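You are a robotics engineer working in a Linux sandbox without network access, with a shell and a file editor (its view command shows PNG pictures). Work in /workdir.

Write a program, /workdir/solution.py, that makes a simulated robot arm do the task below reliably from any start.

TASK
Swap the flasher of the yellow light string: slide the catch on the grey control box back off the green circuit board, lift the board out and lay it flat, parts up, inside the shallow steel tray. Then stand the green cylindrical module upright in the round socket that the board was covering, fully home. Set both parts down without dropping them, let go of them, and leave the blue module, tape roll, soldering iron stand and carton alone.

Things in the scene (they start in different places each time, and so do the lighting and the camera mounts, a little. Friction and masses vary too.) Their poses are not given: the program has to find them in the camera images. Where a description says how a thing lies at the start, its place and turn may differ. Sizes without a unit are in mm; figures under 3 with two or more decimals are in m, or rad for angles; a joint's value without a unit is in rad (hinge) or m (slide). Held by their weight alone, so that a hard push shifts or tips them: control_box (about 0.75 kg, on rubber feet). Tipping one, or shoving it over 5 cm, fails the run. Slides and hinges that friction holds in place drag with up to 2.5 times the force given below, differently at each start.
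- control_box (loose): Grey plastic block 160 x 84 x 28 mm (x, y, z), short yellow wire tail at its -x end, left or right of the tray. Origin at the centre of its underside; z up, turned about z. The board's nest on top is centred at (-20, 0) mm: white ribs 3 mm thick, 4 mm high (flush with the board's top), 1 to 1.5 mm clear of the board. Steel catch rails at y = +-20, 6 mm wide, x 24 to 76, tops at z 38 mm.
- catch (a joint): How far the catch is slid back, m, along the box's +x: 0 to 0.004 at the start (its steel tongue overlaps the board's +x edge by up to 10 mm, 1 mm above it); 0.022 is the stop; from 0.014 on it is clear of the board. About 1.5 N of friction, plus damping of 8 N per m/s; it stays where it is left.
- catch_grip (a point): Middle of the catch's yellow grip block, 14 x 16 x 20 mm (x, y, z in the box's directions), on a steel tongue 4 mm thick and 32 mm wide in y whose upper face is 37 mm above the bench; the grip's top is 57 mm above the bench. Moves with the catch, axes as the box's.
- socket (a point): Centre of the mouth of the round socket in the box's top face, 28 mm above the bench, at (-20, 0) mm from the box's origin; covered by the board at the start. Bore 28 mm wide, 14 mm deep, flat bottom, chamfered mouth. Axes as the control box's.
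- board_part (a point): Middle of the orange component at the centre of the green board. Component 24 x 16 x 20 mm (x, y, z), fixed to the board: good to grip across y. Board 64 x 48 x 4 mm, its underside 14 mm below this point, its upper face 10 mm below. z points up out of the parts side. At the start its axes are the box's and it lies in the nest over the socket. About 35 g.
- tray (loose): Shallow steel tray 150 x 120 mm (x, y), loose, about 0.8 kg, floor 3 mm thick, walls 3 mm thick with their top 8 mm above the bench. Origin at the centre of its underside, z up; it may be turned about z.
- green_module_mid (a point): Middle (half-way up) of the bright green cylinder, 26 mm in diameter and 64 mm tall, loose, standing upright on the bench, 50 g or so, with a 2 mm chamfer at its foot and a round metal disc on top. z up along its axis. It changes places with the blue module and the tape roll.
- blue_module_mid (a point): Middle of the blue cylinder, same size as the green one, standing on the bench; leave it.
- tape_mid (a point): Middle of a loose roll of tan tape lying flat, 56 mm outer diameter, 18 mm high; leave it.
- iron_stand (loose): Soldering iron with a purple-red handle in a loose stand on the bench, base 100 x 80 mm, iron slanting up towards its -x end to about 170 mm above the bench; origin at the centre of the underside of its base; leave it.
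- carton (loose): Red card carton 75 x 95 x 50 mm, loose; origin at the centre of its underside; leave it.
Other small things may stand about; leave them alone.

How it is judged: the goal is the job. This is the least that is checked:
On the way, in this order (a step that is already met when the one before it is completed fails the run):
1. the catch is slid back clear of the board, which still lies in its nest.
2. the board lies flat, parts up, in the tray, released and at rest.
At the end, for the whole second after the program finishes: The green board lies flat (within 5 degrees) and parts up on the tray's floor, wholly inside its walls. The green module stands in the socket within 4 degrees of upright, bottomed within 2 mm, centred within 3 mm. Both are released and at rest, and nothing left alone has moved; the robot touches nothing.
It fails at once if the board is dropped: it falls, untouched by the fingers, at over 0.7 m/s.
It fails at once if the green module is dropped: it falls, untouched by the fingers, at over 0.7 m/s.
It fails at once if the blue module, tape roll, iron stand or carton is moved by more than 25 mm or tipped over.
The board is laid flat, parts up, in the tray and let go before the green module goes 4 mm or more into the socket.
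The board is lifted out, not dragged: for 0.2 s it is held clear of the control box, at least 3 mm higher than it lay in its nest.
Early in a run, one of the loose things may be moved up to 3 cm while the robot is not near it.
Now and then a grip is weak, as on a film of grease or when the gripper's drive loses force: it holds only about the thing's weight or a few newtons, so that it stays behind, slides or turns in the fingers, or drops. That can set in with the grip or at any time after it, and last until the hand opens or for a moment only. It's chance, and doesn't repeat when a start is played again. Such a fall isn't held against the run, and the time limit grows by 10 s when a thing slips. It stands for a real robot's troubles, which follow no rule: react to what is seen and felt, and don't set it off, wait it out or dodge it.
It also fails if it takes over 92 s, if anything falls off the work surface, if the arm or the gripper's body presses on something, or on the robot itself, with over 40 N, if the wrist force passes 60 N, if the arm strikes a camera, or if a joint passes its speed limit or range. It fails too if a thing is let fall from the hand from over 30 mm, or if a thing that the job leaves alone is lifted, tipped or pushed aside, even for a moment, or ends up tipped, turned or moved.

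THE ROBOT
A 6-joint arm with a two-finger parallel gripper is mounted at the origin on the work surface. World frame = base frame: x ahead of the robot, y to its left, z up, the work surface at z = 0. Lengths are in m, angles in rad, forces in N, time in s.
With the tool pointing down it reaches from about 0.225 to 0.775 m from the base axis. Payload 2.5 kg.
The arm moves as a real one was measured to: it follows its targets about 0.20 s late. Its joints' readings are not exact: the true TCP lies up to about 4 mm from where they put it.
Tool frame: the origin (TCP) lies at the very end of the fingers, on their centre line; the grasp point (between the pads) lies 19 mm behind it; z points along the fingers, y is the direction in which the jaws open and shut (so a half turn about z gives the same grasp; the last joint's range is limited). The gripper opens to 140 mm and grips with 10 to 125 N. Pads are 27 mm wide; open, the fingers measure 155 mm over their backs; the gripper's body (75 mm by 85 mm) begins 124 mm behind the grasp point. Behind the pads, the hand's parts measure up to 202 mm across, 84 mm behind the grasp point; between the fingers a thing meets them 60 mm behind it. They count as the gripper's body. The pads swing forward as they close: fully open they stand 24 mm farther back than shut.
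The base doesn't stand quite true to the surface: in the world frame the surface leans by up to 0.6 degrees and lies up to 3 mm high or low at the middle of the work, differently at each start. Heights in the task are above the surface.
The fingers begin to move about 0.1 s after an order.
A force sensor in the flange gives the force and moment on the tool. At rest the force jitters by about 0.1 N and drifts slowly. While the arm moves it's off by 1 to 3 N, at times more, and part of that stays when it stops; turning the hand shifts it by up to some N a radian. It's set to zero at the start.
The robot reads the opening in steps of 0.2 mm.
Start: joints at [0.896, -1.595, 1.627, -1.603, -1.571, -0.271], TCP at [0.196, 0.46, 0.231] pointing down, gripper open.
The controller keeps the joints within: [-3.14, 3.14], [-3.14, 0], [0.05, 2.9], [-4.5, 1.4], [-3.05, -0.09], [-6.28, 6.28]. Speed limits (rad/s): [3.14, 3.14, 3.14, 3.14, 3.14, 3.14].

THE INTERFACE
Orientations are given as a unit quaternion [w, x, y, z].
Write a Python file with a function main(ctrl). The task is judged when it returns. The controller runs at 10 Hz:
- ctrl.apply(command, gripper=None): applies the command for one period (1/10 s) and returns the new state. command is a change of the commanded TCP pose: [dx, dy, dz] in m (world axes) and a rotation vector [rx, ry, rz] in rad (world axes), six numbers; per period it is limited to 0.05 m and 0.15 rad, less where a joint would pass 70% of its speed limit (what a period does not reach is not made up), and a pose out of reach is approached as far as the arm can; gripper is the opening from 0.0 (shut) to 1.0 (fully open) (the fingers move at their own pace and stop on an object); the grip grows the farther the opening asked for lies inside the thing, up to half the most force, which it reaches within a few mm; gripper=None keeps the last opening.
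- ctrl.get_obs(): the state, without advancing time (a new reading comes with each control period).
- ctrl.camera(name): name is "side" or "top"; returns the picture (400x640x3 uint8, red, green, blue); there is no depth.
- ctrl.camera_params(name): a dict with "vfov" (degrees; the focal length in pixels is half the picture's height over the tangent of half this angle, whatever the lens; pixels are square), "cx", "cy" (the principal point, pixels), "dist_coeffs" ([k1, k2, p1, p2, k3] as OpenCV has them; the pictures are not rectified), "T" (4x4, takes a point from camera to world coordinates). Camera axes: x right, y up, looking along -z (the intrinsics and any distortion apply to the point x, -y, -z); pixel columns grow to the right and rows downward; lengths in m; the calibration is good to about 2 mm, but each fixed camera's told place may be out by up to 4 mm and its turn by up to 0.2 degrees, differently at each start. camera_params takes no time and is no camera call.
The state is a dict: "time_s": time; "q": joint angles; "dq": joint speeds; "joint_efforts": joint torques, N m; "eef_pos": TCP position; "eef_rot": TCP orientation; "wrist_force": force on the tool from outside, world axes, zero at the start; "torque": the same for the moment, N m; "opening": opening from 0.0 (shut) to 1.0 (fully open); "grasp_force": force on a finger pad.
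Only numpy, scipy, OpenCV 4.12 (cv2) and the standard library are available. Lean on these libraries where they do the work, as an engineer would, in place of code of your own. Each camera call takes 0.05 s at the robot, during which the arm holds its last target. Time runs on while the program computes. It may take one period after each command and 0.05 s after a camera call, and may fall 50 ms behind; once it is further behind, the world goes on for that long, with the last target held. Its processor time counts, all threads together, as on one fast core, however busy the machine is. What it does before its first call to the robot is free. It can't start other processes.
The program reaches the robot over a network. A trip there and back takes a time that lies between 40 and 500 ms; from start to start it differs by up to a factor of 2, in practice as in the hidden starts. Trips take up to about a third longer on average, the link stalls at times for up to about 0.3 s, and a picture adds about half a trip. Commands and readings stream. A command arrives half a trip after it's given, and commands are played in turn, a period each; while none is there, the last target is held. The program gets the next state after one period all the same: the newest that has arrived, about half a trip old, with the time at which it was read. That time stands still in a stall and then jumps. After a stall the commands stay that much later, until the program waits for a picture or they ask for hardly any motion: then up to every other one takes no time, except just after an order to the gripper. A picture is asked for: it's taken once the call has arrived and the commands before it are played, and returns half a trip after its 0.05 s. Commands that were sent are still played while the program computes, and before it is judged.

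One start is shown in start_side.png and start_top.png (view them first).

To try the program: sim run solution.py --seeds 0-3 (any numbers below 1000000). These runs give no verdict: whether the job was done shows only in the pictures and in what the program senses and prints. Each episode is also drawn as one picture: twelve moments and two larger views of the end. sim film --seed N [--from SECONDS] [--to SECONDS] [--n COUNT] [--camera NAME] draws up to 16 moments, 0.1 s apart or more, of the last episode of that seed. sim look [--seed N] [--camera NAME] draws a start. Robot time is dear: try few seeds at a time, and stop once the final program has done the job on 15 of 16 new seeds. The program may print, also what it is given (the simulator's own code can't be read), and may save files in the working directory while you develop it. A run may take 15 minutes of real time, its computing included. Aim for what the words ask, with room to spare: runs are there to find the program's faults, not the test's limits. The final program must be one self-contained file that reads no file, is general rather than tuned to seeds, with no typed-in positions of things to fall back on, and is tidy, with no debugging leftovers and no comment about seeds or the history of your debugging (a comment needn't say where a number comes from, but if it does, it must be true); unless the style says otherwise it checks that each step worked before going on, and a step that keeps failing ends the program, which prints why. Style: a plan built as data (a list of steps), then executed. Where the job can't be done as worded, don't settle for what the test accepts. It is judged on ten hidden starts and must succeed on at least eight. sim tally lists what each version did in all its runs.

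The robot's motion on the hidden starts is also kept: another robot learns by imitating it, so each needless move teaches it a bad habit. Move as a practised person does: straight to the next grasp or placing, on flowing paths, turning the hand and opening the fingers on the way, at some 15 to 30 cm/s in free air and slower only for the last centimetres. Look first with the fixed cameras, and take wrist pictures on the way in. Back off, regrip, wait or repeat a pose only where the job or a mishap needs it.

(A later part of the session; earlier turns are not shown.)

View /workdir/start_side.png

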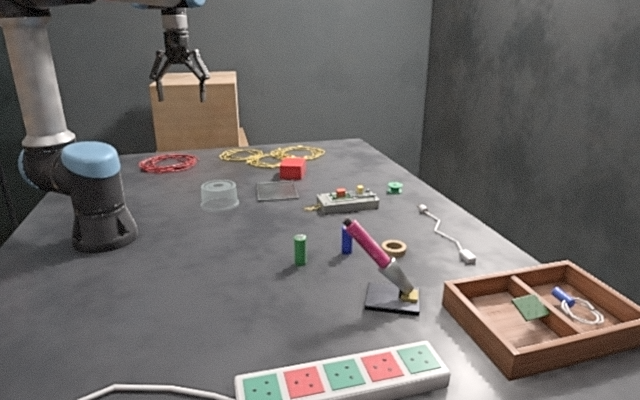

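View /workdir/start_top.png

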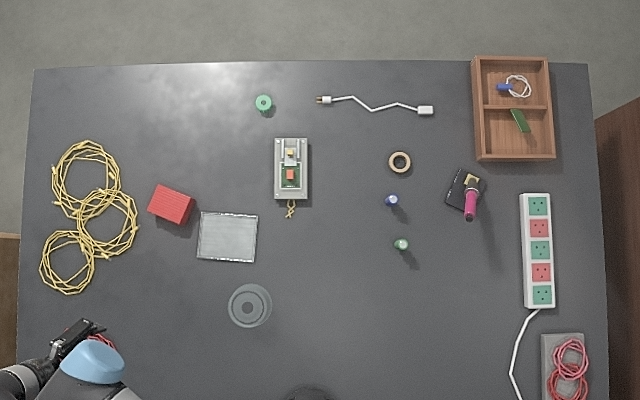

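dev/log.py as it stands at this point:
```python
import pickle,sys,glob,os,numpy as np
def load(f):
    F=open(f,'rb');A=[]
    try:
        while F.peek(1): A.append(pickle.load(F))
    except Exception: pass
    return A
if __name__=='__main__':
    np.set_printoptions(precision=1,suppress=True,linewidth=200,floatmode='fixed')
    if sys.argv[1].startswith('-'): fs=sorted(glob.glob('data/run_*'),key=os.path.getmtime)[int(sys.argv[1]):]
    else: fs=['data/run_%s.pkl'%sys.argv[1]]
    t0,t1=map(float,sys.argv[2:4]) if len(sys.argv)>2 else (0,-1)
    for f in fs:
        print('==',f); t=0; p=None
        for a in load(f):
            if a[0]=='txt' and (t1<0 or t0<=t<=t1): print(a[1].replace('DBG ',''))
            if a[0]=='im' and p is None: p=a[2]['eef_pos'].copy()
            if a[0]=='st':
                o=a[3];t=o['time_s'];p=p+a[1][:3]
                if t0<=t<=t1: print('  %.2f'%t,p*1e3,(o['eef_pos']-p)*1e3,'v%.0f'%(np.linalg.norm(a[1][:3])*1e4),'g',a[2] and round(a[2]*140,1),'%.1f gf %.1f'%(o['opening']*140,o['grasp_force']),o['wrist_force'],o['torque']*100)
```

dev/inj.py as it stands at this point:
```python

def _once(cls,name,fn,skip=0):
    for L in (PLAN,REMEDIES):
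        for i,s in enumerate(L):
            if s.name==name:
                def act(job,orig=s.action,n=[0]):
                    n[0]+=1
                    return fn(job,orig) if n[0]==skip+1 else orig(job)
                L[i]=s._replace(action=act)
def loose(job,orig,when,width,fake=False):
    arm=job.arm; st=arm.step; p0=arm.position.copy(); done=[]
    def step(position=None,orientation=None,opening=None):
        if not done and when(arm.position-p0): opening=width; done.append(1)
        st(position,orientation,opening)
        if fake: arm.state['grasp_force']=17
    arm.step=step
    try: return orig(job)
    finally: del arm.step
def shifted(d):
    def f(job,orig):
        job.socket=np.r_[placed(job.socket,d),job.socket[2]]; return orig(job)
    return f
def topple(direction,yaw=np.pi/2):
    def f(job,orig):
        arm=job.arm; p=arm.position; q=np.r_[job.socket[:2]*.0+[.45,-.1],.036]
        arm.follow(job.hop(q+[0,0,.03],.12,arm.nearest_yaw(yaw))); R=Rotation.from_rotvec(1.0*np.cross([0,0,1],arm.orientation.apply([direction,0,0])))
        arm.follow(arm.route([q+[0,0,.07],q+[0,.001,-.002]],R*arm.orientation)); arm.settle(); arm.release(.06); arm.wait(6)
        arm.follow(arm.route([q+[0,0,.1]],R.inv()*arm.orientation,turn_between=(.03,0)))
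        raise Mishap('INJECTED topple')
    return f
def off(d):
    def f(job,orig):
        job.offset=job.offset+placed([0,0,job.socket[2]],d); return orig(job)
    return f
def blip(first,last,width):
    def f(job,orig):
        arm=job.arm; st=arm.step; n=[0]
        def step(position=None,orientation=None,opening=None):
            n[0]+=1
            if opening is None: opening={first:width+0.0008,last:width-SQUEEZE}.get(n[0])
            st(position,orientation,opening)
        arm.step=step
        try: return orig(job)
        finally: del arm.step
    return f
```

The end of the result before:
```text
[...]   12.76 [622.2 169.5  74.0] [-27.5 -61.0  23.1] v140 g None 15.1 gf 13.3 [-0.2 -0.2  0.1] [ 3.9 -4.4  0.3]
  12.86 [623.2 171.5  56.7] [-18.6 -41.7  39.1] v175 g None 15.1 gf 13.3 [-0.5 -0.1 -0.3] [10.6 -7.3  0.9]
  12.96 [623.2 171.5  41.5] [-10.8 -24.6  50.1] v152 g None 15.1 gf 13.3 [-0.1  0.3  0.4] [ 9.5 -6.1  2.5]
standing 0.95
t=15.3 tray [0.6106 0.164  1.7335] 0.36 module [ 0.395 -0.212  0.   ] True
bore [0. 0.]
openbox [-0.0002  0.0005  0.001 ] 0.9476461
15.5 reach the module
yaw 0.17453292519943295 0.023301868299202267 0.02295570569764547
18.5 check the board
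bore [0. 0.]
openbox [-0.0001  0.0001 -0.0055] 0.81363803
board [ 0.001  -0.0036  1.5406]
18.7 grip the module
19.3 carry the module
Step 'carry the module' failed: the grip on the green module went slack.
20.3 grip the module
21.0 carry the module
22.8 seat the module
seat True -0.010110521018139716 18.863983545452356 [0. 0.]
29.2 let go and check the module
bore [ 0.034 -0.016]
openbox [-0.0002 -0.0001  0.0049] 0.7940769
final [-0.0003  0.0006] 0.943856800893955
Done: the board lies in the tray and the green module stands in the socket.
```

```bash
cd /workdir; python3 dev/log.py -1 19 29.5 | cut -c1-135
```

```text
== data/run_4411017.pkl
  19.02 [ 395.3 -213.8   33.9] [-0.0  0.0  0.2] v0 g 34.0 40.2 gf 0.0 [-0.0 -0.2  0.3] [-3.3 -1.6  0.4]
  19.12 [ 395.3 -213.8   33.9] [-0.0  0.0  0.1] v0 g 28.0 34.2 gf 0.0 [-0.1 -0.2  0.2] [-3.1 -0.2 -0.4]
  19.21 [ 395.3 -213.8   33.9] [ 0.0 -0.0  0.1] v0 g 24.3 28.3 gf 0.0 [0.1 0.1 0.2] [-0.1 -3.1 -0.8]
  19.32 [ 395.3 -213.8   33.9] [ 0.0 -0.0  0.1] v0 g 24.3 24.9 gf 16.2 [-0.6  0.0  1.8] [ 6.1  8.3 -0.1]
19.3 carry the module
  19.42 [ 395.3 -213.8   37.3] [ 0.1 -0.1 -3.2] v34 g 26.8 24.9 gf 16.3 [-0.0 -0.2  1.0] [-0.5  3.0 -0.1]
  19.52 [ 395.3 -213.8   47.3] [ -0.1   0.1 -12.4] v100 g None 26.9 gf 0.0 [-0.2 -0.2 -0.1] [-3.8 -0.5 -0.1]
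  19.62 [ 395.3 -213.8   47.3] [-0.1  0.1 -8.6] v0 g 46.9 26.9 gf 0.0 [ 0.4 -0.3 -0.2] [-0.9 -1.9  1.2]
  19.72 [ 395.3 -213.8   47.3] [ 0.1 -0.1 -3.8] v0 g 46.9 38.8 gf 0.0 [-0.0 -0.5 -0.1] [-1.3 -1.4 -0.1]
  19.81 [ 395.3 -213.8   47.3] [ 0.1 -0.1 -1.6] v0 g 46.9 46.8 gf 0.0 [-0.1 -0.5 -0.2] [-1.1 -1.9  0.6]
  19.91 [ 395.3 -213.8   44.4] [ 0.0 -0.0  2.3] v28 g None 46.8 gf 0.0 [ 0.0 -0.4 -0.4] [-0.9 -1.4  2.2]
  20.01 [ 395.3 -213.8   41.3] [ 0.1 -0.0  5.2] v31 g None 46.8 gf 0.0 [-0.2 -0.6 -0.2] [-1.2 -2.5  1.0]
  20.11 [ 395.3 -213.8   38.6] [ 0.0 -0.1  6.2] v27 g None 46.8 gf 0.0 [-0.1 -0.5  0.2] [-2.3 -1.8  1.7]
  20.22 [ 395.3 -213.8   35.8] [ 0.1 -0.0  6.2] v27 g None 46.8 gf 0.0 [-0.0 -0.2  0.1] [-2.2 -0.8 -0.7]
  20.31 [ 395.3 -213.8   33.9] [ 0.0 -0.0  5.6] v19 g None 46.8 gf 0.0 [-0.2 -0.3 -0.0] [-1.6 -1.4 -0.2]
Step 'carry the module' failed: the grip on the green module went slack.
20.3 grip the module
  20.41 [ 395.3 -213.8   33.9] [-0.0  0.0  3.1] v0 g None 46.8 gf 0.0 [-0.1  0.0 -0.3] [-2.5 -1.8  0.5]
  20.52 [ 395.3 -213.8   33.9] [-0.0  0.1  1.2] v0 g None 46.8 gf 0.0 [-0.2 -0.3  0.1] [-2.5 -1.0 -0.5]
  20.61 [ 395.3 -213.8   33.9] [-0.0  0.0  0.5] v0 g 40.8 46.8 gf 0.0 [-0.0  0.0 -0.4] [-1.0 -1.0  0.4]
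  20.71 [ 395.3 -213.8   33.9] [-0.0  0.0  0.2] v0 g 34.8 41.2 gf 0.0 [-0.1 -0.3 -0.2] [-2.4 -0.9  0.5]
  20.82 [ 395.3 -213.8   33.9] [0.0 0.0 0.1] v0 g 28.8 35.0 gf 0.0 [-0.0 -0.4 -0.1] [-1.6 -2.0  0.2]
  20.91 [ 395.3 -213.8   33.9] [-0.0  0.0  0.0] v0 g 24.3 29.1 gf 0.0 [-0.0 -0.3 -0.1] [-2.0 -0.0 -0.0]
  21.02 [ 395.3 -213.8   33.9] [0.0 0.0 0.1] v0 g 24.3 24.9 gf 16.0 [-0.5 -0.0  1.5] [ 7.6  7.3 -0.3]
21.0 carry the module
  21.11 [ 395.3 -213.8   37.3] [ 0.1 -0.0 -3.2] v34 g None 24.9 gf 16.4 [-0.4 -0.1  1.1] [4.2 4.8 0.5]
  21.22 [ 395.3 -213.8   47.3] [ -0.1   0.1 -12.5] v100 g None 24.9 gf 16.3 [-0.4 -0.1 -1.3] [-1.9 -1.3 -0.2]
  21.32 [ 395.3 -213.8   63.9] [ -0.1   0.1 -25.2] v167 g None 24.9 gf 16.3 [-0.1  0.4 -1.6] [-1.3 -1.1  0.1]
  21.41 [ 395.7 -213.4   85.4] [ -0.5  -0.3 -38.6] v214 g None 24.9 gf 16.3 [-0.1 -0.4 -1.8] [-2.2 -1.7  1.1]
  21.51 [ 399.3 -209.8  101.3] [ -3.9  -4.0 -40.4] v168 g None 24.9 gf 16.3 [-0.9 -0.5 -1.8] [-3.4  0.5  0.6]
  21.62 [ 406.4 -202.7  111.8] [ -9.5 -10.2 -32.3] v145 g None 25.3 gf 8.1 [-0.8 -0.8 -0.8] [-6.0  3.3  1.4]
  21.71 [ 417.6 -191.6  117.8] [-17.5 -18.4 -24.1] v168 g None 25.3 gf 7.9 [-0.8 -0.5 -0.3] [-7.5  5.0 -0.7]
  21.82 [ 433.8 -175.5  118.9] [-26.8 -27.6 -12.6] v229 g None 25.3 gf 7.9 [-0.0 -0.7 -0.1] [-10.0   8.1  -0.1]
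  21.92 [ 452.4 -156.9  118.9] [-34.9 -35.8  -5.5] v263 g None 25.3 gf 7.9 [-1.0 -1.5  0.8] [-11.0   8.3   0.8]
  22.01 [ 467.8 -141.6  116.5] [-37.2 -38.2   0.2] v219 g None 25.3 gf 7.9 [-0.2 -0.7  0.1] [-6.5  3.2 -0.2]
  22.12 [ 477.6 -131.8  110.0] [-29.7 -30.9   7.6] v153 g None 25.3 gf 7.9 [-0.2  0.1 -0.2] [ 2.5 -4.7 -0.4]
  22.22 [ 482.3 -127.1  100.4] [-20.2 -21.2  15.1] v118 g None 25.3 gf 7.9 [-0.3  0.9  0.3] [ 6.2 -8.2 -0.2]
  22.31 [ 483.2 -126.3   87.1] [-11.4 -12.1  23.5] v134 g None 25.3 gf 7.9 [ 0.4  0.6 -0.0] [ 7.9 -8.3 -0.5]
  22.41 [ 483.2 -126.3   78.0] [-4.9 -5.4 23.9] v91 g None 25.3 gf 7.9 [0.2 0.0 0.2] [ 5.1 -8.7  1.2]
  22.51 [ 483.2 -126.3   74.4] [-1.8 -2.1 17.1] v35 g None 25.3 gf 7.9 [ 0.1 -0.4 -0.3] [ 1.1 -4.1 -0.1]
  22.61 [ 483.2 -126.3   71.5] [-0.8 -0.7 11.4] v29 g None 25.3 gf 7.9 [-0.1  0.0 -1.0] [-1.9 -2.1  1.0]
  22.71 [ 483.2 -126.3   68.6] [-0.3 -0.2  8.6] v29 g None 25.3 gf 7.9 [ 0.1 -0.4 -0.4] [-2.3 -0.9  1.1]
  22.82 [ 483.2 -126.3   66.2] [-0.1 -0.1  6.7] v24 g None 25.3 gf 7.9 [-0.4 -0.6 -0.3] [-2.9 -0.3  1.6]
22.8 seat the module
  22.92 [ 483.2 -126.3   65.0] [-0.1  0.0  4.7] v12 g None 25.3 gf 7.9 [ 0.1 -0.3 -0.8] [-1.7 -0.1  0.3]
  23.02 [ 483.2 -126.3   63.8] [-0.1  0.0  3.5] v12 g None 25.3 gf 7.9 [ 0.2 -0.3 -0.7] [-1.4 -1.5 -0.2]
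  23.11 [ 483.2 -126.3   62.6] [-0.1  0.0  3.1] v12 g None 25.3 gf 7.9 [-0.2 -0.6 -0.5] [-4.0  0.5 -0.2]
  23.21 [ 483.2 -126.3   61.4] [-0.0  0.0  3.0] v12 g None 25.3 gf 7.9 [-0.2 -0.3 -0.4] [-2.4 -1.3  0.4]
  23.31 [ 483.2 -126.3   60.2] [-0.0  0.0  2.9] v12 g None 25.3 gf 7.9 [-0.1 -0.5 -0.2] [-3.7 -0.0  1.3]
  23.42 [ 483.2 -126.3   59.0] [-0.1  0.0  2.8] v12 g None 25.3 gf 7.9 [-0.1 -0.4 -0.5] [-1.5 -1.4  0.4]
  23.52 [ 483.2 -126.3   57.8] [-0.0  0.1  2.8] v12 g None 25.3 gf 7.9 [-0.2 -0.7 -0.4] [-3.0  0.3  0.1]
  23.62 [ 483.2 -126.3   57.4] [-0.0  0.0  2.0] v4 g None 25.3 gf 7.9 [-0.0 -0.1 -0.6] [-1.5 -0.7  0.1]
  23.72 [ 483.2 -126.3   57.0] [-0.0  0.0  1.4] v4 g None 25.3 gf 7.9 [ 0.1 -0.5 -0.5] [-3.1 -3.3  0.2]
  23.82 [ 483.2 -126.3   56.6] [-0.0  0.0  1.1] v4 g None 25.3 gf 7.9 [-0.2 -0.1 -0.6] [-2.7 -2.7  1.7]
  23.92 [ 483.2 -126.3   56.2] [-0.1  0.0  0.9] v4 g None 25.3 gf 7.9 [-0.1 -0.5 -0.4] [-2.2 -4.3  1.9]
  24.02 [ 483.2 -126.3   55.8] [-0.0  0.0  0.9] v4 g None 25.3 gf 7.9 [ 0.1 -0.1 -0.5] [-3.6 -3.7  0.6]
  24.12 [ 483.2 -126.3   55.4] [-0.0  0.0  0.9] v4 g None 25.3 gf 7.9 [-0.1 -0.3 -0.3] [-3.7 -3.3  0.8]
  24.22 [ 483.2 -126.3   55.0] [-0.1  0.0  0.9] v4 g None 25.3 gf 7.9 [ 0.2 -0.2 -0.5] [-3.8 -3.6  0.3]
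  24.32 [ 483.2 -126.3   54.6] [-0.0  0.0  1.0] v4 g None 25.3 gf 7.9 [ 0.2 -0.1 -0.3] [-4.3 -4.3  1.1]
  24.42 [ 483.2 -126.3   54.2] [-0.0  0.0  0.9] v4 g None 25.3 gf 7.9 [-0.0 -0.2 -0.1] [-4.1 -2.9 -0.8]
  24.51 [ 483.2 -126.3   53.8] [-0.0  0.0  1.0] v4 g None 25.3 gf 7.9 [ 0.2 -0.3 -0.0] [-3.2 -2.7  0.8]
  24.60 [ 483.2 -126.3   53.4] [-0.0  0.0  1.0] v4 g None 25.3 gf 7.9 [ 0.2 -0.4 -0.2] [-3.6 -4.3  1.1]
  24.72 [ 483.2 -126.3   53.0] [-0.0  0.0  0.9] v4 g None 25.3 gf 7.9 [-0.2 -0.6 -0.3] [-4.1 -3.6  0.7]
  24.81 [ 483.2 -126.3   52.6] [-0.0  0.0  0.9] v4 g None 25.3 gf 7.9 [-0.3 -0.4 -0.4] [-3.5 -3.9  1.3]
  24.92 [ 483.2 -126.3   52.2] [-0.0  0.0  0.9] v4 g None 25.3 gf 7.9 [-0.2 -0.5 -0.7] [-4.1 -3.5  1.3]
  25.01 [ 483.2 -126.3   51.8] [-0.0 -0.0  1.0] v4 g None 25.3 gf 7.9 [ 0.1 -0.6 -0.3] [-5.0 -2.8  0.6]
  25.12 [ 483.2 -126.3   51.4] [-0.0 -0.0  0.9] v4 g None 25.3 gf 7.9 [-0.2 -0.4 -0.5] [-3.5 -3.2  1.4]
  25.22 [ 483.2 -126.3   51.0] [-0.0  0.0  0.9] v4 g None 25.3 gf 7.9 [-0.3 -0.3 -0.3] [-1.9 -3.5 -0.5]
  25.31 [ 483.2 -126.3   50.6] [-0.0  0.0  0.9] v4 g None 25.3 gf 7.9 [-0.1 -0.3 -0.3] [-2.8 -3.9  1.4]
  25.41 [ 483.2 -126.3   50.2] [-0.0  0.1  0.9] v4 g None 25.3 gf 7.9 [-0.2 -0.5 -0.4] [-3.2 -3.9 -0.2]
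  25.52 [ 483.2 -126.3   49.8] [-0.0  0.1  0.9] v4 g None 25.3 gf 7.9 [-0.1 -0.3 -0.4] [-3.6 -3.4  1.0]
  25.62 [ 483.2 -126.3   49.4] [-0.0  0.1  0.9] v4 g None 25.3 gf 7.9 [-0.1 -0.2 -0.2] [-3.5 -4.2  1.4]
  25.71 [ 483.2 -126.3   49.0] [-0.0  0.0  1.0] v4 g None 25.3 gf 7.9 [ 0.2 -0.4 -0.3] [-3.3 -3.7  1.1]
  25.81 [ 483.2 -126.3   48.6] [-0.0 -0.0  0.9] v4 g None 25.3 gf 7.9 [ 0.1 -0.4 -0.2] [-3.5 -3.1  0.8]
  25.82 [ 483.2 -126.3   48.2] [-0.0  0.0  1.3] v4 g None 25.3 gf 7.9 [ 0.0 -0.3 -0.2] [-3.1 -4.0  0.5]
  26.01 [ 483.2 -126.3   48.2] [-0.0  0.0  0.7] v0 g None 25.3 gf 7.9 [-0.5 -0.3 -0.4] [-3.1 -3.5  2.1]
  26.12 [ 483.2 -126.3   47.8] [-0.0  0.0  0.8] v4 g None 25.3 gf 7.9 [-0.1 -0.3 -0.4] [-3.1 -2.4  0.3]
  26.22 [ 483.2 -126.3   47.4] [-0.0 -0.0  1.0] v4 g None 25.3 gf 7.9 [-0.3 -0.2 -0.4] [-3.5 -2.8  0.8]
  26.31 [ 483.2 -126.3   47.0] [-0.0  0.0  1.1] v4 g None 25.3 gf 8.1 [-0.4 -0.1  1.1] [5.5 3.5 0.1]
  26.42 [ 483.2 -126.3   46.2] [0.0 0.0 1.6] v8 g None 25.3 gf 7.9 [-0.3  0.1  1.2] [5.8 2.3 0.7]
  26.52 [ 483.2 -126.3   45.8] [0.0 0.0 1.5] v4 g None 25.3 gf 7.9 [-0.4  0.0  1.4] [6.6 4.0 0.2]
  26.61 [ 483.2 -126.3   45.4] [0.1 0.0 1.4] v4 g None 25.3 gf 7.9 [-0.2  0.1  1.3] [5.9 2.7 1.5]
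  26.72 [ 483.2 -126.3   45.0] [0.1 0.0 1.3] v4 g None 25.3 gf 7.9 [-0.3  0.1  1.2] [4.9 2.6 1.3]
  26.78 [ 483.2 -126.3   44.6] [ 0.0 -0.0  1.3] v4 g None 25.3 gf 7.9 [-0.5  0.0  1.2] [5.9 2.0 0.6]
  26.92 [ 483.2 -126.3   44.6] [0.0 0.0 0.8] v0 g None 25.3 gf 7.9 [ 0.0 -0.1  1.0] [5.4 2.0 1.2]
  27.00 [ 483.2 -126.3   44.2] [0.0 0.0 0.9] v4 g None 25.3 gf 7.9 [-0.2  0.0  1.0] [ 5.3  1.5 -0.6]
  27.12 [ 483.2 -126.3   43.8] [0.0 0.0 1.0] v4 g None 25.3 gf 7.9 [-0.2 -0.3  1.1] [5.8 0.5 0.1]
  27.22 [ 483.2 -126.3   43.4] [0.0 0.0 1.1] v4 g None 25.3 gf 7.9 [-0.3  0.1  1.2] [5.3 0.8 0.2]
  27.32 [ 483.2 -126.3   43.0] [ 0.0 -0.0  1.2] v4 g None 25.3 gf 7.9 [-0.1 -0.1  1.0] [5.5 2.6 0.1]
  27.41 [ 483.2 -126.3   42.6] [0.1 0.0 1.2] v4 g None 25.3 gf 7.9 [-0.3 -0.1  0.8] [ 7.7  1.7 -0.3]
  27.51 [ 483.2 -126.3   42.2] [0.1 0.0 1.2] v4 g None 25.3 gf 7.9 [-0.4 -0.1  1.0] [6.4 0.2 0.5]
  27.61 [ 483.2 -126.3   41.8] [ 0.0 -0.0  1.2] v4 g None 25.3 gf 7.9 [-0.1  0.3  1.0] [7.0 1.6 0.3]
  27.71 [ 483.2 -126.3   41.4] [0.0 0.0 1.2] v4 g None 25.3 gf 7.9 [-0.2  0.1  1.0] [ 6.4  0.5 -0.0]
  27.82 [ 483.2 -126.3   41.0] [0.0 0.0 1.2] v4 g None 25.3 gf 7.9 [-0.2  0.1  0.6] [ 5.8  2.2 -0.7]
  27.91 [ 483.2 -126.3   40.6] [0.1 0.0 1.2] v4 g None 25.3 gf 7.9 [-0.5  0.0  0.7] [ 5.9  1.1 -0.3]
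  28.02 [ 483.2 -126.3   40.2] [ 0.0 -0.0  1.2] v4 g None 25.3 gf 7.9 [-0.3  0.0  1.1] [5.7 1.1 0.9]
  28.12 [ 483.2 -126.3   39.8] [0.0 0.0 1.2] v4 g None 25.3 gf 7.9 [ 0.0 -0.2  1.2] [5.9 2.0 1.6]
  28.22 [ 483.2 -126.3   39.4] [0.0 0.0 1.2] v4 g None 25.5 gf 7.9 [ 0.0 -0.2  1.2] [4.9 1.7 1.6]
  28.31 [ 483.2 -126.3   39.0] [ 0.1 -0.0  1.2] v4 g None 25.5 gf 7.9 [-0.3 -0.1  1.1] [5.6 1.1 1.4]
  28.41 [ 483.2 -126.3   38.6] [ 0.1 -0.0  1.2] v4 g None 25.5 gf 7.9 [-0.4  0.2  1.0] [ 4.5  1.4 -0.3]
  28.51 [ 483.2 -126.3   38.2] [0.0 0.0 1.2] v4 g None 25.5 gf 7.9 [-0.4 -0.0  1.1] [ 4.8  1.7 -0.0]
  28.62 [ 483.2 -126.3   37.8] [ 0.1 -0.0  1.2] v4 g None 25.5 gf 7.9 [-0.2  0.2  1.1] [5.4 0.8 0.3]
  28.72 [ 483.2 -126.3   37.4] [ 0.0 -0.0  1.2] v4 g None 25.5 gf 7.9 [-0.1 -0.1  1.2] [6.2 1.1 0.8]
  28.82 [ 483.2 -126.3   37.0] [ 0.0 -0.0  1.2] v4 g None 25.5 gf 7.9 [-0.3  0.1  1.0] [6.3 2.2 0.8]
  28.91 [ 483.2 -126.3   36.6] [ 0.1 -0.0  1.3] v4 g None 25.1 gf 18.3 [-1.2  0.1  5.3] [18.0 28.1  0.9]
  29.01 [ 483.2 -126.3   37.7] [ 0.3 -0.1  0.1] v11 g None 25.1 gf 19.1 [-1.9  0.8  9.9] [33.9 56.4  0.8]
  29.12 [ 483.2 -126.3   37.7] [ 0.5 -0.2  0.0] v0 g None 25.1 gf 19.4 [-2.1  1.0 11.8] [40.8 69.6 -0.4]
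  29.21 [ 483.2 -126.3   37.7] [ 0.4 -0.2  0.1] v0 g None 25.1 gf 18.9 [-0.1  0.1  5.6] [-0.2  3.3 -0.9]
seat True -0.010110521018139716 18.863983545452356 [0. 0.]
29.2 let go and check the module
  29.23 [ 483.2 -126.3   37.7] [ 0.4 -0.2  0.1] v0 g 46.0 25.1 gf 18.8 [-0.1 -0.6  4.6] [ -8.7 -10.5   0.8]
  29.42 [ 483.2 -126.3   37.7] [ 0.3 -0.1  0.2] v0 g 46.0 25.9 gf 0.9 [-0.4 -0.5  0.4] [-2.4 -2.0  0.4]
```

```bash
cd /workdir; python3 - <<'E'
s=open('dev/inj.py').read()
s=s.replace("""get(n[0])
            st(position,orientation,opening)
""","""get(n[0])
            st(position,orientation,opening)
            if first<n[0]<last+2: arm.state['grasp_force']=max(3,arm.state['grasp_force'])
""")
open('dev/inj.py','w').write(s)
E
(cat dev/src.py dev/inj.py; echo "_once(Job,'carry the board',blip(4,6,.016))"; cat dev/logtail.py) > dev/inj1.py; sim run dev/inj1.py --seeds 29 | head -9;  python3 dev/log.py -1 8 13 | cut -c1-135; python3 dev/log.py -1 | tail -22
```

```text
seed 29: ran (32.37 s, 0.31 s of it while the program computed)
  peaks (forces smoothed over 0.04 s; joint_speed as a share of its limit): {'wrist_N': 12.53, 'joint_speed': 0.42}
  printed:
    /workdir/data/run_4352878.pkl
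    Step 'carry the board' failed: the board slipped out of the fingers.
    Done: the board lies in the tray and the green module stands in the socket.
seed 29 drawn, picture: /workdir/pics/film_44_29.png
1 run
== data/run_4352878.pkl
  8.10 [542.5 -78.1  40.0] [ 1.0 -0.2  0.5] v0 g None 36.0 gf 0.0 [-0.1 -8.9  0.3] [  7.5   1.3 -16.0]
  8.21 [542.5 -78.1  40.0] [ 0.3 -0.1  0.2] v0 g 30.0 36.0 gf 0.0 [-0.1 -8.8 -0.1] [  5.3  -0.7 -15.8]
  8.30 [542.5 -78.1  40.0] [ 0.1 -0.0  0.1] v0 g 24.0 30.4 gf 0.0 [ 0.1 -9.1 -0.0] [  6.8  -0.7 -16.7]
  8.41 [542.5 -78.1  40.0] [-0.0  0.0 -0.0] v0 g 18.0 24.3 gf 0.0 [ 0.1 -9.1 -0.1] [  7.1  -0.3 -15.4]
  8.51 [542.5 -78.1  40.0] [-0.0  0.0 -0.0] v0 g 14.3 18.3 gf 0.0 [ 0.1 -8.9 -0.1] [  6.8  -1.4 -18.1]
  8.60 [542.5 -78.1  40.0] [ 0.1 -0.0  0.1] v0 g 14.3 15.1 gf 17.1 [-0.2 -8.5  1.8] [  5.4  10.8 -16.8]
8.6 carry the board
  8.71 [542.5 -78.1  41.0] [ 0.1 -0.0 -0.9] v10 g None 14.9 gf 18.5 [ 0.3 -8.6  1.4] [  5.9   2.2 -16.0]
  8.81 [542.5 -78.1  42.9] [-0.1  0.0 -2.7] v19 g None 14.9 gf 18.4 [ 0.1 -9.2 -0.7] [  6.9  -0.1 -15.2]
  8.88 [542.5 -78.1  44.9] [-0.1  0.0 -4.2] v19 g None 14.9 gf 18.4 [ 0.4 -9.1 -0.5] [  6.2  -1.4 -16.7]
  8.88 [542.5 -78.1  47.4] [-0.1  0.0 -6.8] v26 g 16.8 14.9 gf 18.4 [ 0.4 -9.1 -0.5] [  6.2  -1.4 -16.7]
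  9.10 [542.5 -78.1  55.5] [ -0.0   0.0 -11.7] v80 g None 14.9 gf 18.4 [-0.3 -9.0 -0.5] [  7.0  -0.9 -16.1]
  9.21 [542.5 -78.1  69.9] [ -0.1  -0.0 -25.4] v144 g 14.3 14.9 gf 18.4 [ 0.1 -8.7 -0.8] [  6.3  -1.1 -16.6]
  9.31 [543.7 -74.7  82.4] [ -1.3  -3.4 -36.2] v130 g None 16.7 gf 0.0 [ 0.0 -8.9 -0.8] [  6.6  -0.9 -15.8]
  9.40 [546.9 -65.7  91.0] [ -4.6 -12.3 -40.5] v128 g None 16.7 gf 0.0 [-0.5 -9.0 -1.1] [  6.5  -1.8 -16.5]
  9.50 [548.8 -60.4  96.2] [ -6.4 -17.5 -36.7] v77 g None 14.9 gf 14.9 [-0.3 -9.4 -1.2] [  2.9  -0.4 -15.3]
  9.61 [549.8 -57.7  98.7] [ -6.5 -18.5 -27.0] v38 g None 14.9 gf 14.9 [ 0.4 -9.8 -0.7] [ -2.2   2.4 -16.3]
Step 'carry the board' failed: the board slipped out of the fingers.
9.6 look for the board
  9.70 [549.8 -57.7  98.7] [ -4.7 -14.1 -17.4] v0 g 36.0 14.9 gf 15.0 [ 0.0 -9.2 -0.0] [  4.5  -0.4 -15.2]
  9.81 [549.8 -57.7  98.7] [-2.6 -7.9 -8.9] v0 g 36.0 14.9 gf 15.0 [ 0.3 -8.9 -0.1] [ 10.0  -2.1 -16.6]
  9.91 [549.8 -57.7  98.7] [-1.1 -3.6 -4.0] v0 g 36.0 14.9 gf 15.0 [ 0.1 -8.7  0.0] [ 11.8  -2.9 -15.1]
  10.01 [549.8 -57.7  98.7] [-0.4 -1.4 -1.5] v0 g 36.0 35.0 gf 0.0 [ 0.0 -9.1  0.2] [  9.3  -1.6 -15.9]
  10.11 [549.8 -57.7 102.1] [-0.2 -0.5 -3.9] v33 g None 36.0 gf 0.0 [ 0.2 -9.0 -0.1] [  7.3  -1.5 -15.8]
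  10.20 [549.8 -57.7 111.9] [ -0.1  -0.2 -13.4] v99 g None 36.0 gf 0.0 [ 0.2 -8.8 -0.2] [  7.6  -1.6 -15.4]
  10.31 [549.8 -57.7 128.4] [ -0.1  -0.0 -29.5] v164 g None 36.0 gf 0.0 [ 0.1 -9.0 -0.3] [  6.7  -2.1 -15.5]
  10.41 [549.2 -59.1 147.0] [  0.5   1.5 -46.4] v187 g None 36.0 gf 0.0 [-0.1 -9.2 -0.6] [  7.8  -1.3 -17.1]
  10.51 [546.4 -65.8 161.3] [  3.2   8.1 -54.9] v160 g None 36.0 gf 0.0 [ 0.0 -8.9 -1.5] [  5.7  -1.3 -16.6]
  10.61 [541.3 -78.2 172.6] [  8.4  20.4 -55.0] v176 g None 36.0 gf 0.0 [-0.3 -8.5 -2.1] [  7.9  -0.5 -15.7]
  10.71 [533.1 -97.9 180.9] [ 16.5  39.1 -48.2] v229 g None 36.0 gf 0.0 [ 0.2 -9.1  0.2] [ 13.4  -4.4 -16.4]
  10.81 [ 523.4 -121.4  187.3] [ 24.8  58.8 -39.2] v262 g None 36.0 gf 0.0 [ 0.4 -8.2  0.1] [ 16.6  -4.8 -15.8]
  10.90 [ 514.9 -142.0  192.8] [ 30.3  72.0 -32.5] v230 g None 36.0 gf 0.0 [ 0.8 -8.3 -0.0] [ 20.8  -4.9 -16.1]
  11.00 [ 508.7 -156.8  196.8] [ 30.9  73.0 -25.5] v164 g None 36.0 gf 0.0 [-0.0 -7.7  0.3] [ 17.8  -4.6 -15.7]
  11.10 [ 505.1 -165.6  199.2] [ 26.9  63.1 -19.3] v99 g None 36.0 gf 0.0 [-0.1 -8.5 -0.0] [ 10.3  -2.1 -15.8]
  11.21 [ 503.9 -168.6  200.0] [ 19.1  44.2 -12.8] v33 g None 36.0 gf 0.0 [-0.2 -9.2 -0.0] [  0.6   1.2 -15.4]
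  11.31 [ 503.9 -168.6  200.0] [11.7 26.6 -7.5] v0 g None 36.0 gf 0.0 [-0.0 -9.8  1.0] [ -3.0   3.9 -16.0]
  11.41 [ 503.9 -168.6  200.0] [ 6.1 13.6 -3.8] v0 g None 36.0 gf 0.0 [ 0.1 -9.3 -0.0] [ -4.9   3.1 -16.3]
  11.51 [ 503.9 -168.6  200.0] [ 2.7  5.8 -1.6] v0 g None 36.0 gf 0.0 [ 0.1 -9.6 -0.1] [ -3.1   3.4 -16.1]
standing 0
t=11.7 tray [0.6462 0.2118 0.7938] 1.0 module None False
11.7 reach the board
  11.78 [ 504.8 -166.3  197.6] [-0.8 -1.8  2.2] v34 g 36.0 36.0 gf 0.0 [ 0.1 -8.6  0.1] [  5.2   1.0 -15.9]
  11.88 [ 507.7 -159.5  190.5] [-3.5 -8.2  8.8] v102 g None 36.0 gf 0.0 [-0.3 -9.0  0.2] [  1.9   1.4 -15.9]
  11.97 [ 512.5 -148.2  178.7] [ -7.3 -17.3  18.2] v171 g None 36.0 gf 0.0 [-0.5 -8.9  0.4] [  1.1   2.2 -16.6]
  12.08 [ 519.2 -132.5  162.1] [-11.1 -26.7  28.0] v239 g None 36.0 gf 0.0 [-0.0 -9.2  0.8] [ -1.6   2.2 -15.8]
  12.18 [ 526.7 -114.8  143.5] [-14.5 -35.3  36.8] v267 g None 36.0 gf 0.0 [  0.5 -10.2   1.1] [ -0.1   1.0 -16.0]
  12.28 [534.2 -97.2 125.0] [-15.4 -38.1  39.7] v267 g None 36.0 gf 0.0 [ -0.1 -10.0   0.2] [  1.9   0.2 -17.0]
  12.38 [541.5 -79.9 106.2] [-15.7 -39.3  41.5] v266 g None 36.0 gf 0.0 [-0.3 -9.3 -0.2] [  4.8  -0.6 -17.3]
  12.48 [546.9 -67.4  88.5] [-13.8 -35.0  41.2] v223 g None 36.0 gf 0.0 [-0.2 -8.6  0.4] [  9.1  -3.1 -16.0]
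  12.58 [549.5 -61.1  74.6] [ -9.7 -25.2  36.9] v155 g None 36.0 gf 0.0 [ 0.4 -8.2 -0.2] [ 13.7  -6.2 -18.0]
  12.68 [550.3 -59.4  66.1] [ -5.4 -14.3  28.3] v87 g None 36.0 gf 0.0 [ 0.5 -9.0 -0.6] [ 17.1  -5.7 -18.5]
  12.78 [550.3 -59.2  62.7] [-2.6 -7.1 18.9] v34 g None 36.0 gf 0.0 [ 0.2 -8.6 -0.7] [ 14.7  -5.7 -16.8]
  12.88 [550.3 -59.2  59.8] [-1.2 -2.8 11.9] v30 g None 36.0 gf 0.0 [ 0.1 -9.3 -0.8] [ 12.1  -3.7 -16.5]
  12.98 [550.3 -59.2  56.8] [-0.4 -1.0  8.5] v30 g None 36.0 gf 0.0 [-0.7 -8.9 -0.3] [ 10.0  -3.2 -18.0]
14.3 carry the board
17.0 lay the board in the tray
lay -0.006051717543101948 21.130395333927826
standing 0.96
t=19.3 tray [0.6569 0.2195 0.8046] 0.38 module [ 0.6368 -0.2947  0.    ] True
bore [0. 0.]
openbox [-0.      0.0001  0.0011] 0.9949063
19.5 reach the module
yaw 0.8726646259971648 0.02050934149601134 -0.004116004041108064
23.0 check the board
bore [0. 0.]
openbox [ 0.0002 -0.0001 -0.0013] 0.9995703
board [-0.0023  0.0008  1.4716]
23.2 grip the module
23.9 carry the module
26.5 seat the module
seat True -0.0026499233046849008 19.38247874379158 [ 0.0018 -0.0001]
29.3 let go and check the module
bore [-0.012 -0.02 ]
openbox [-0.0005  0.      0.0002] 1.0158626
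final [-0.0007  0.0011] 0.9237135964349555
Done: the board lies in the tray and the green module stands in the socket.
```

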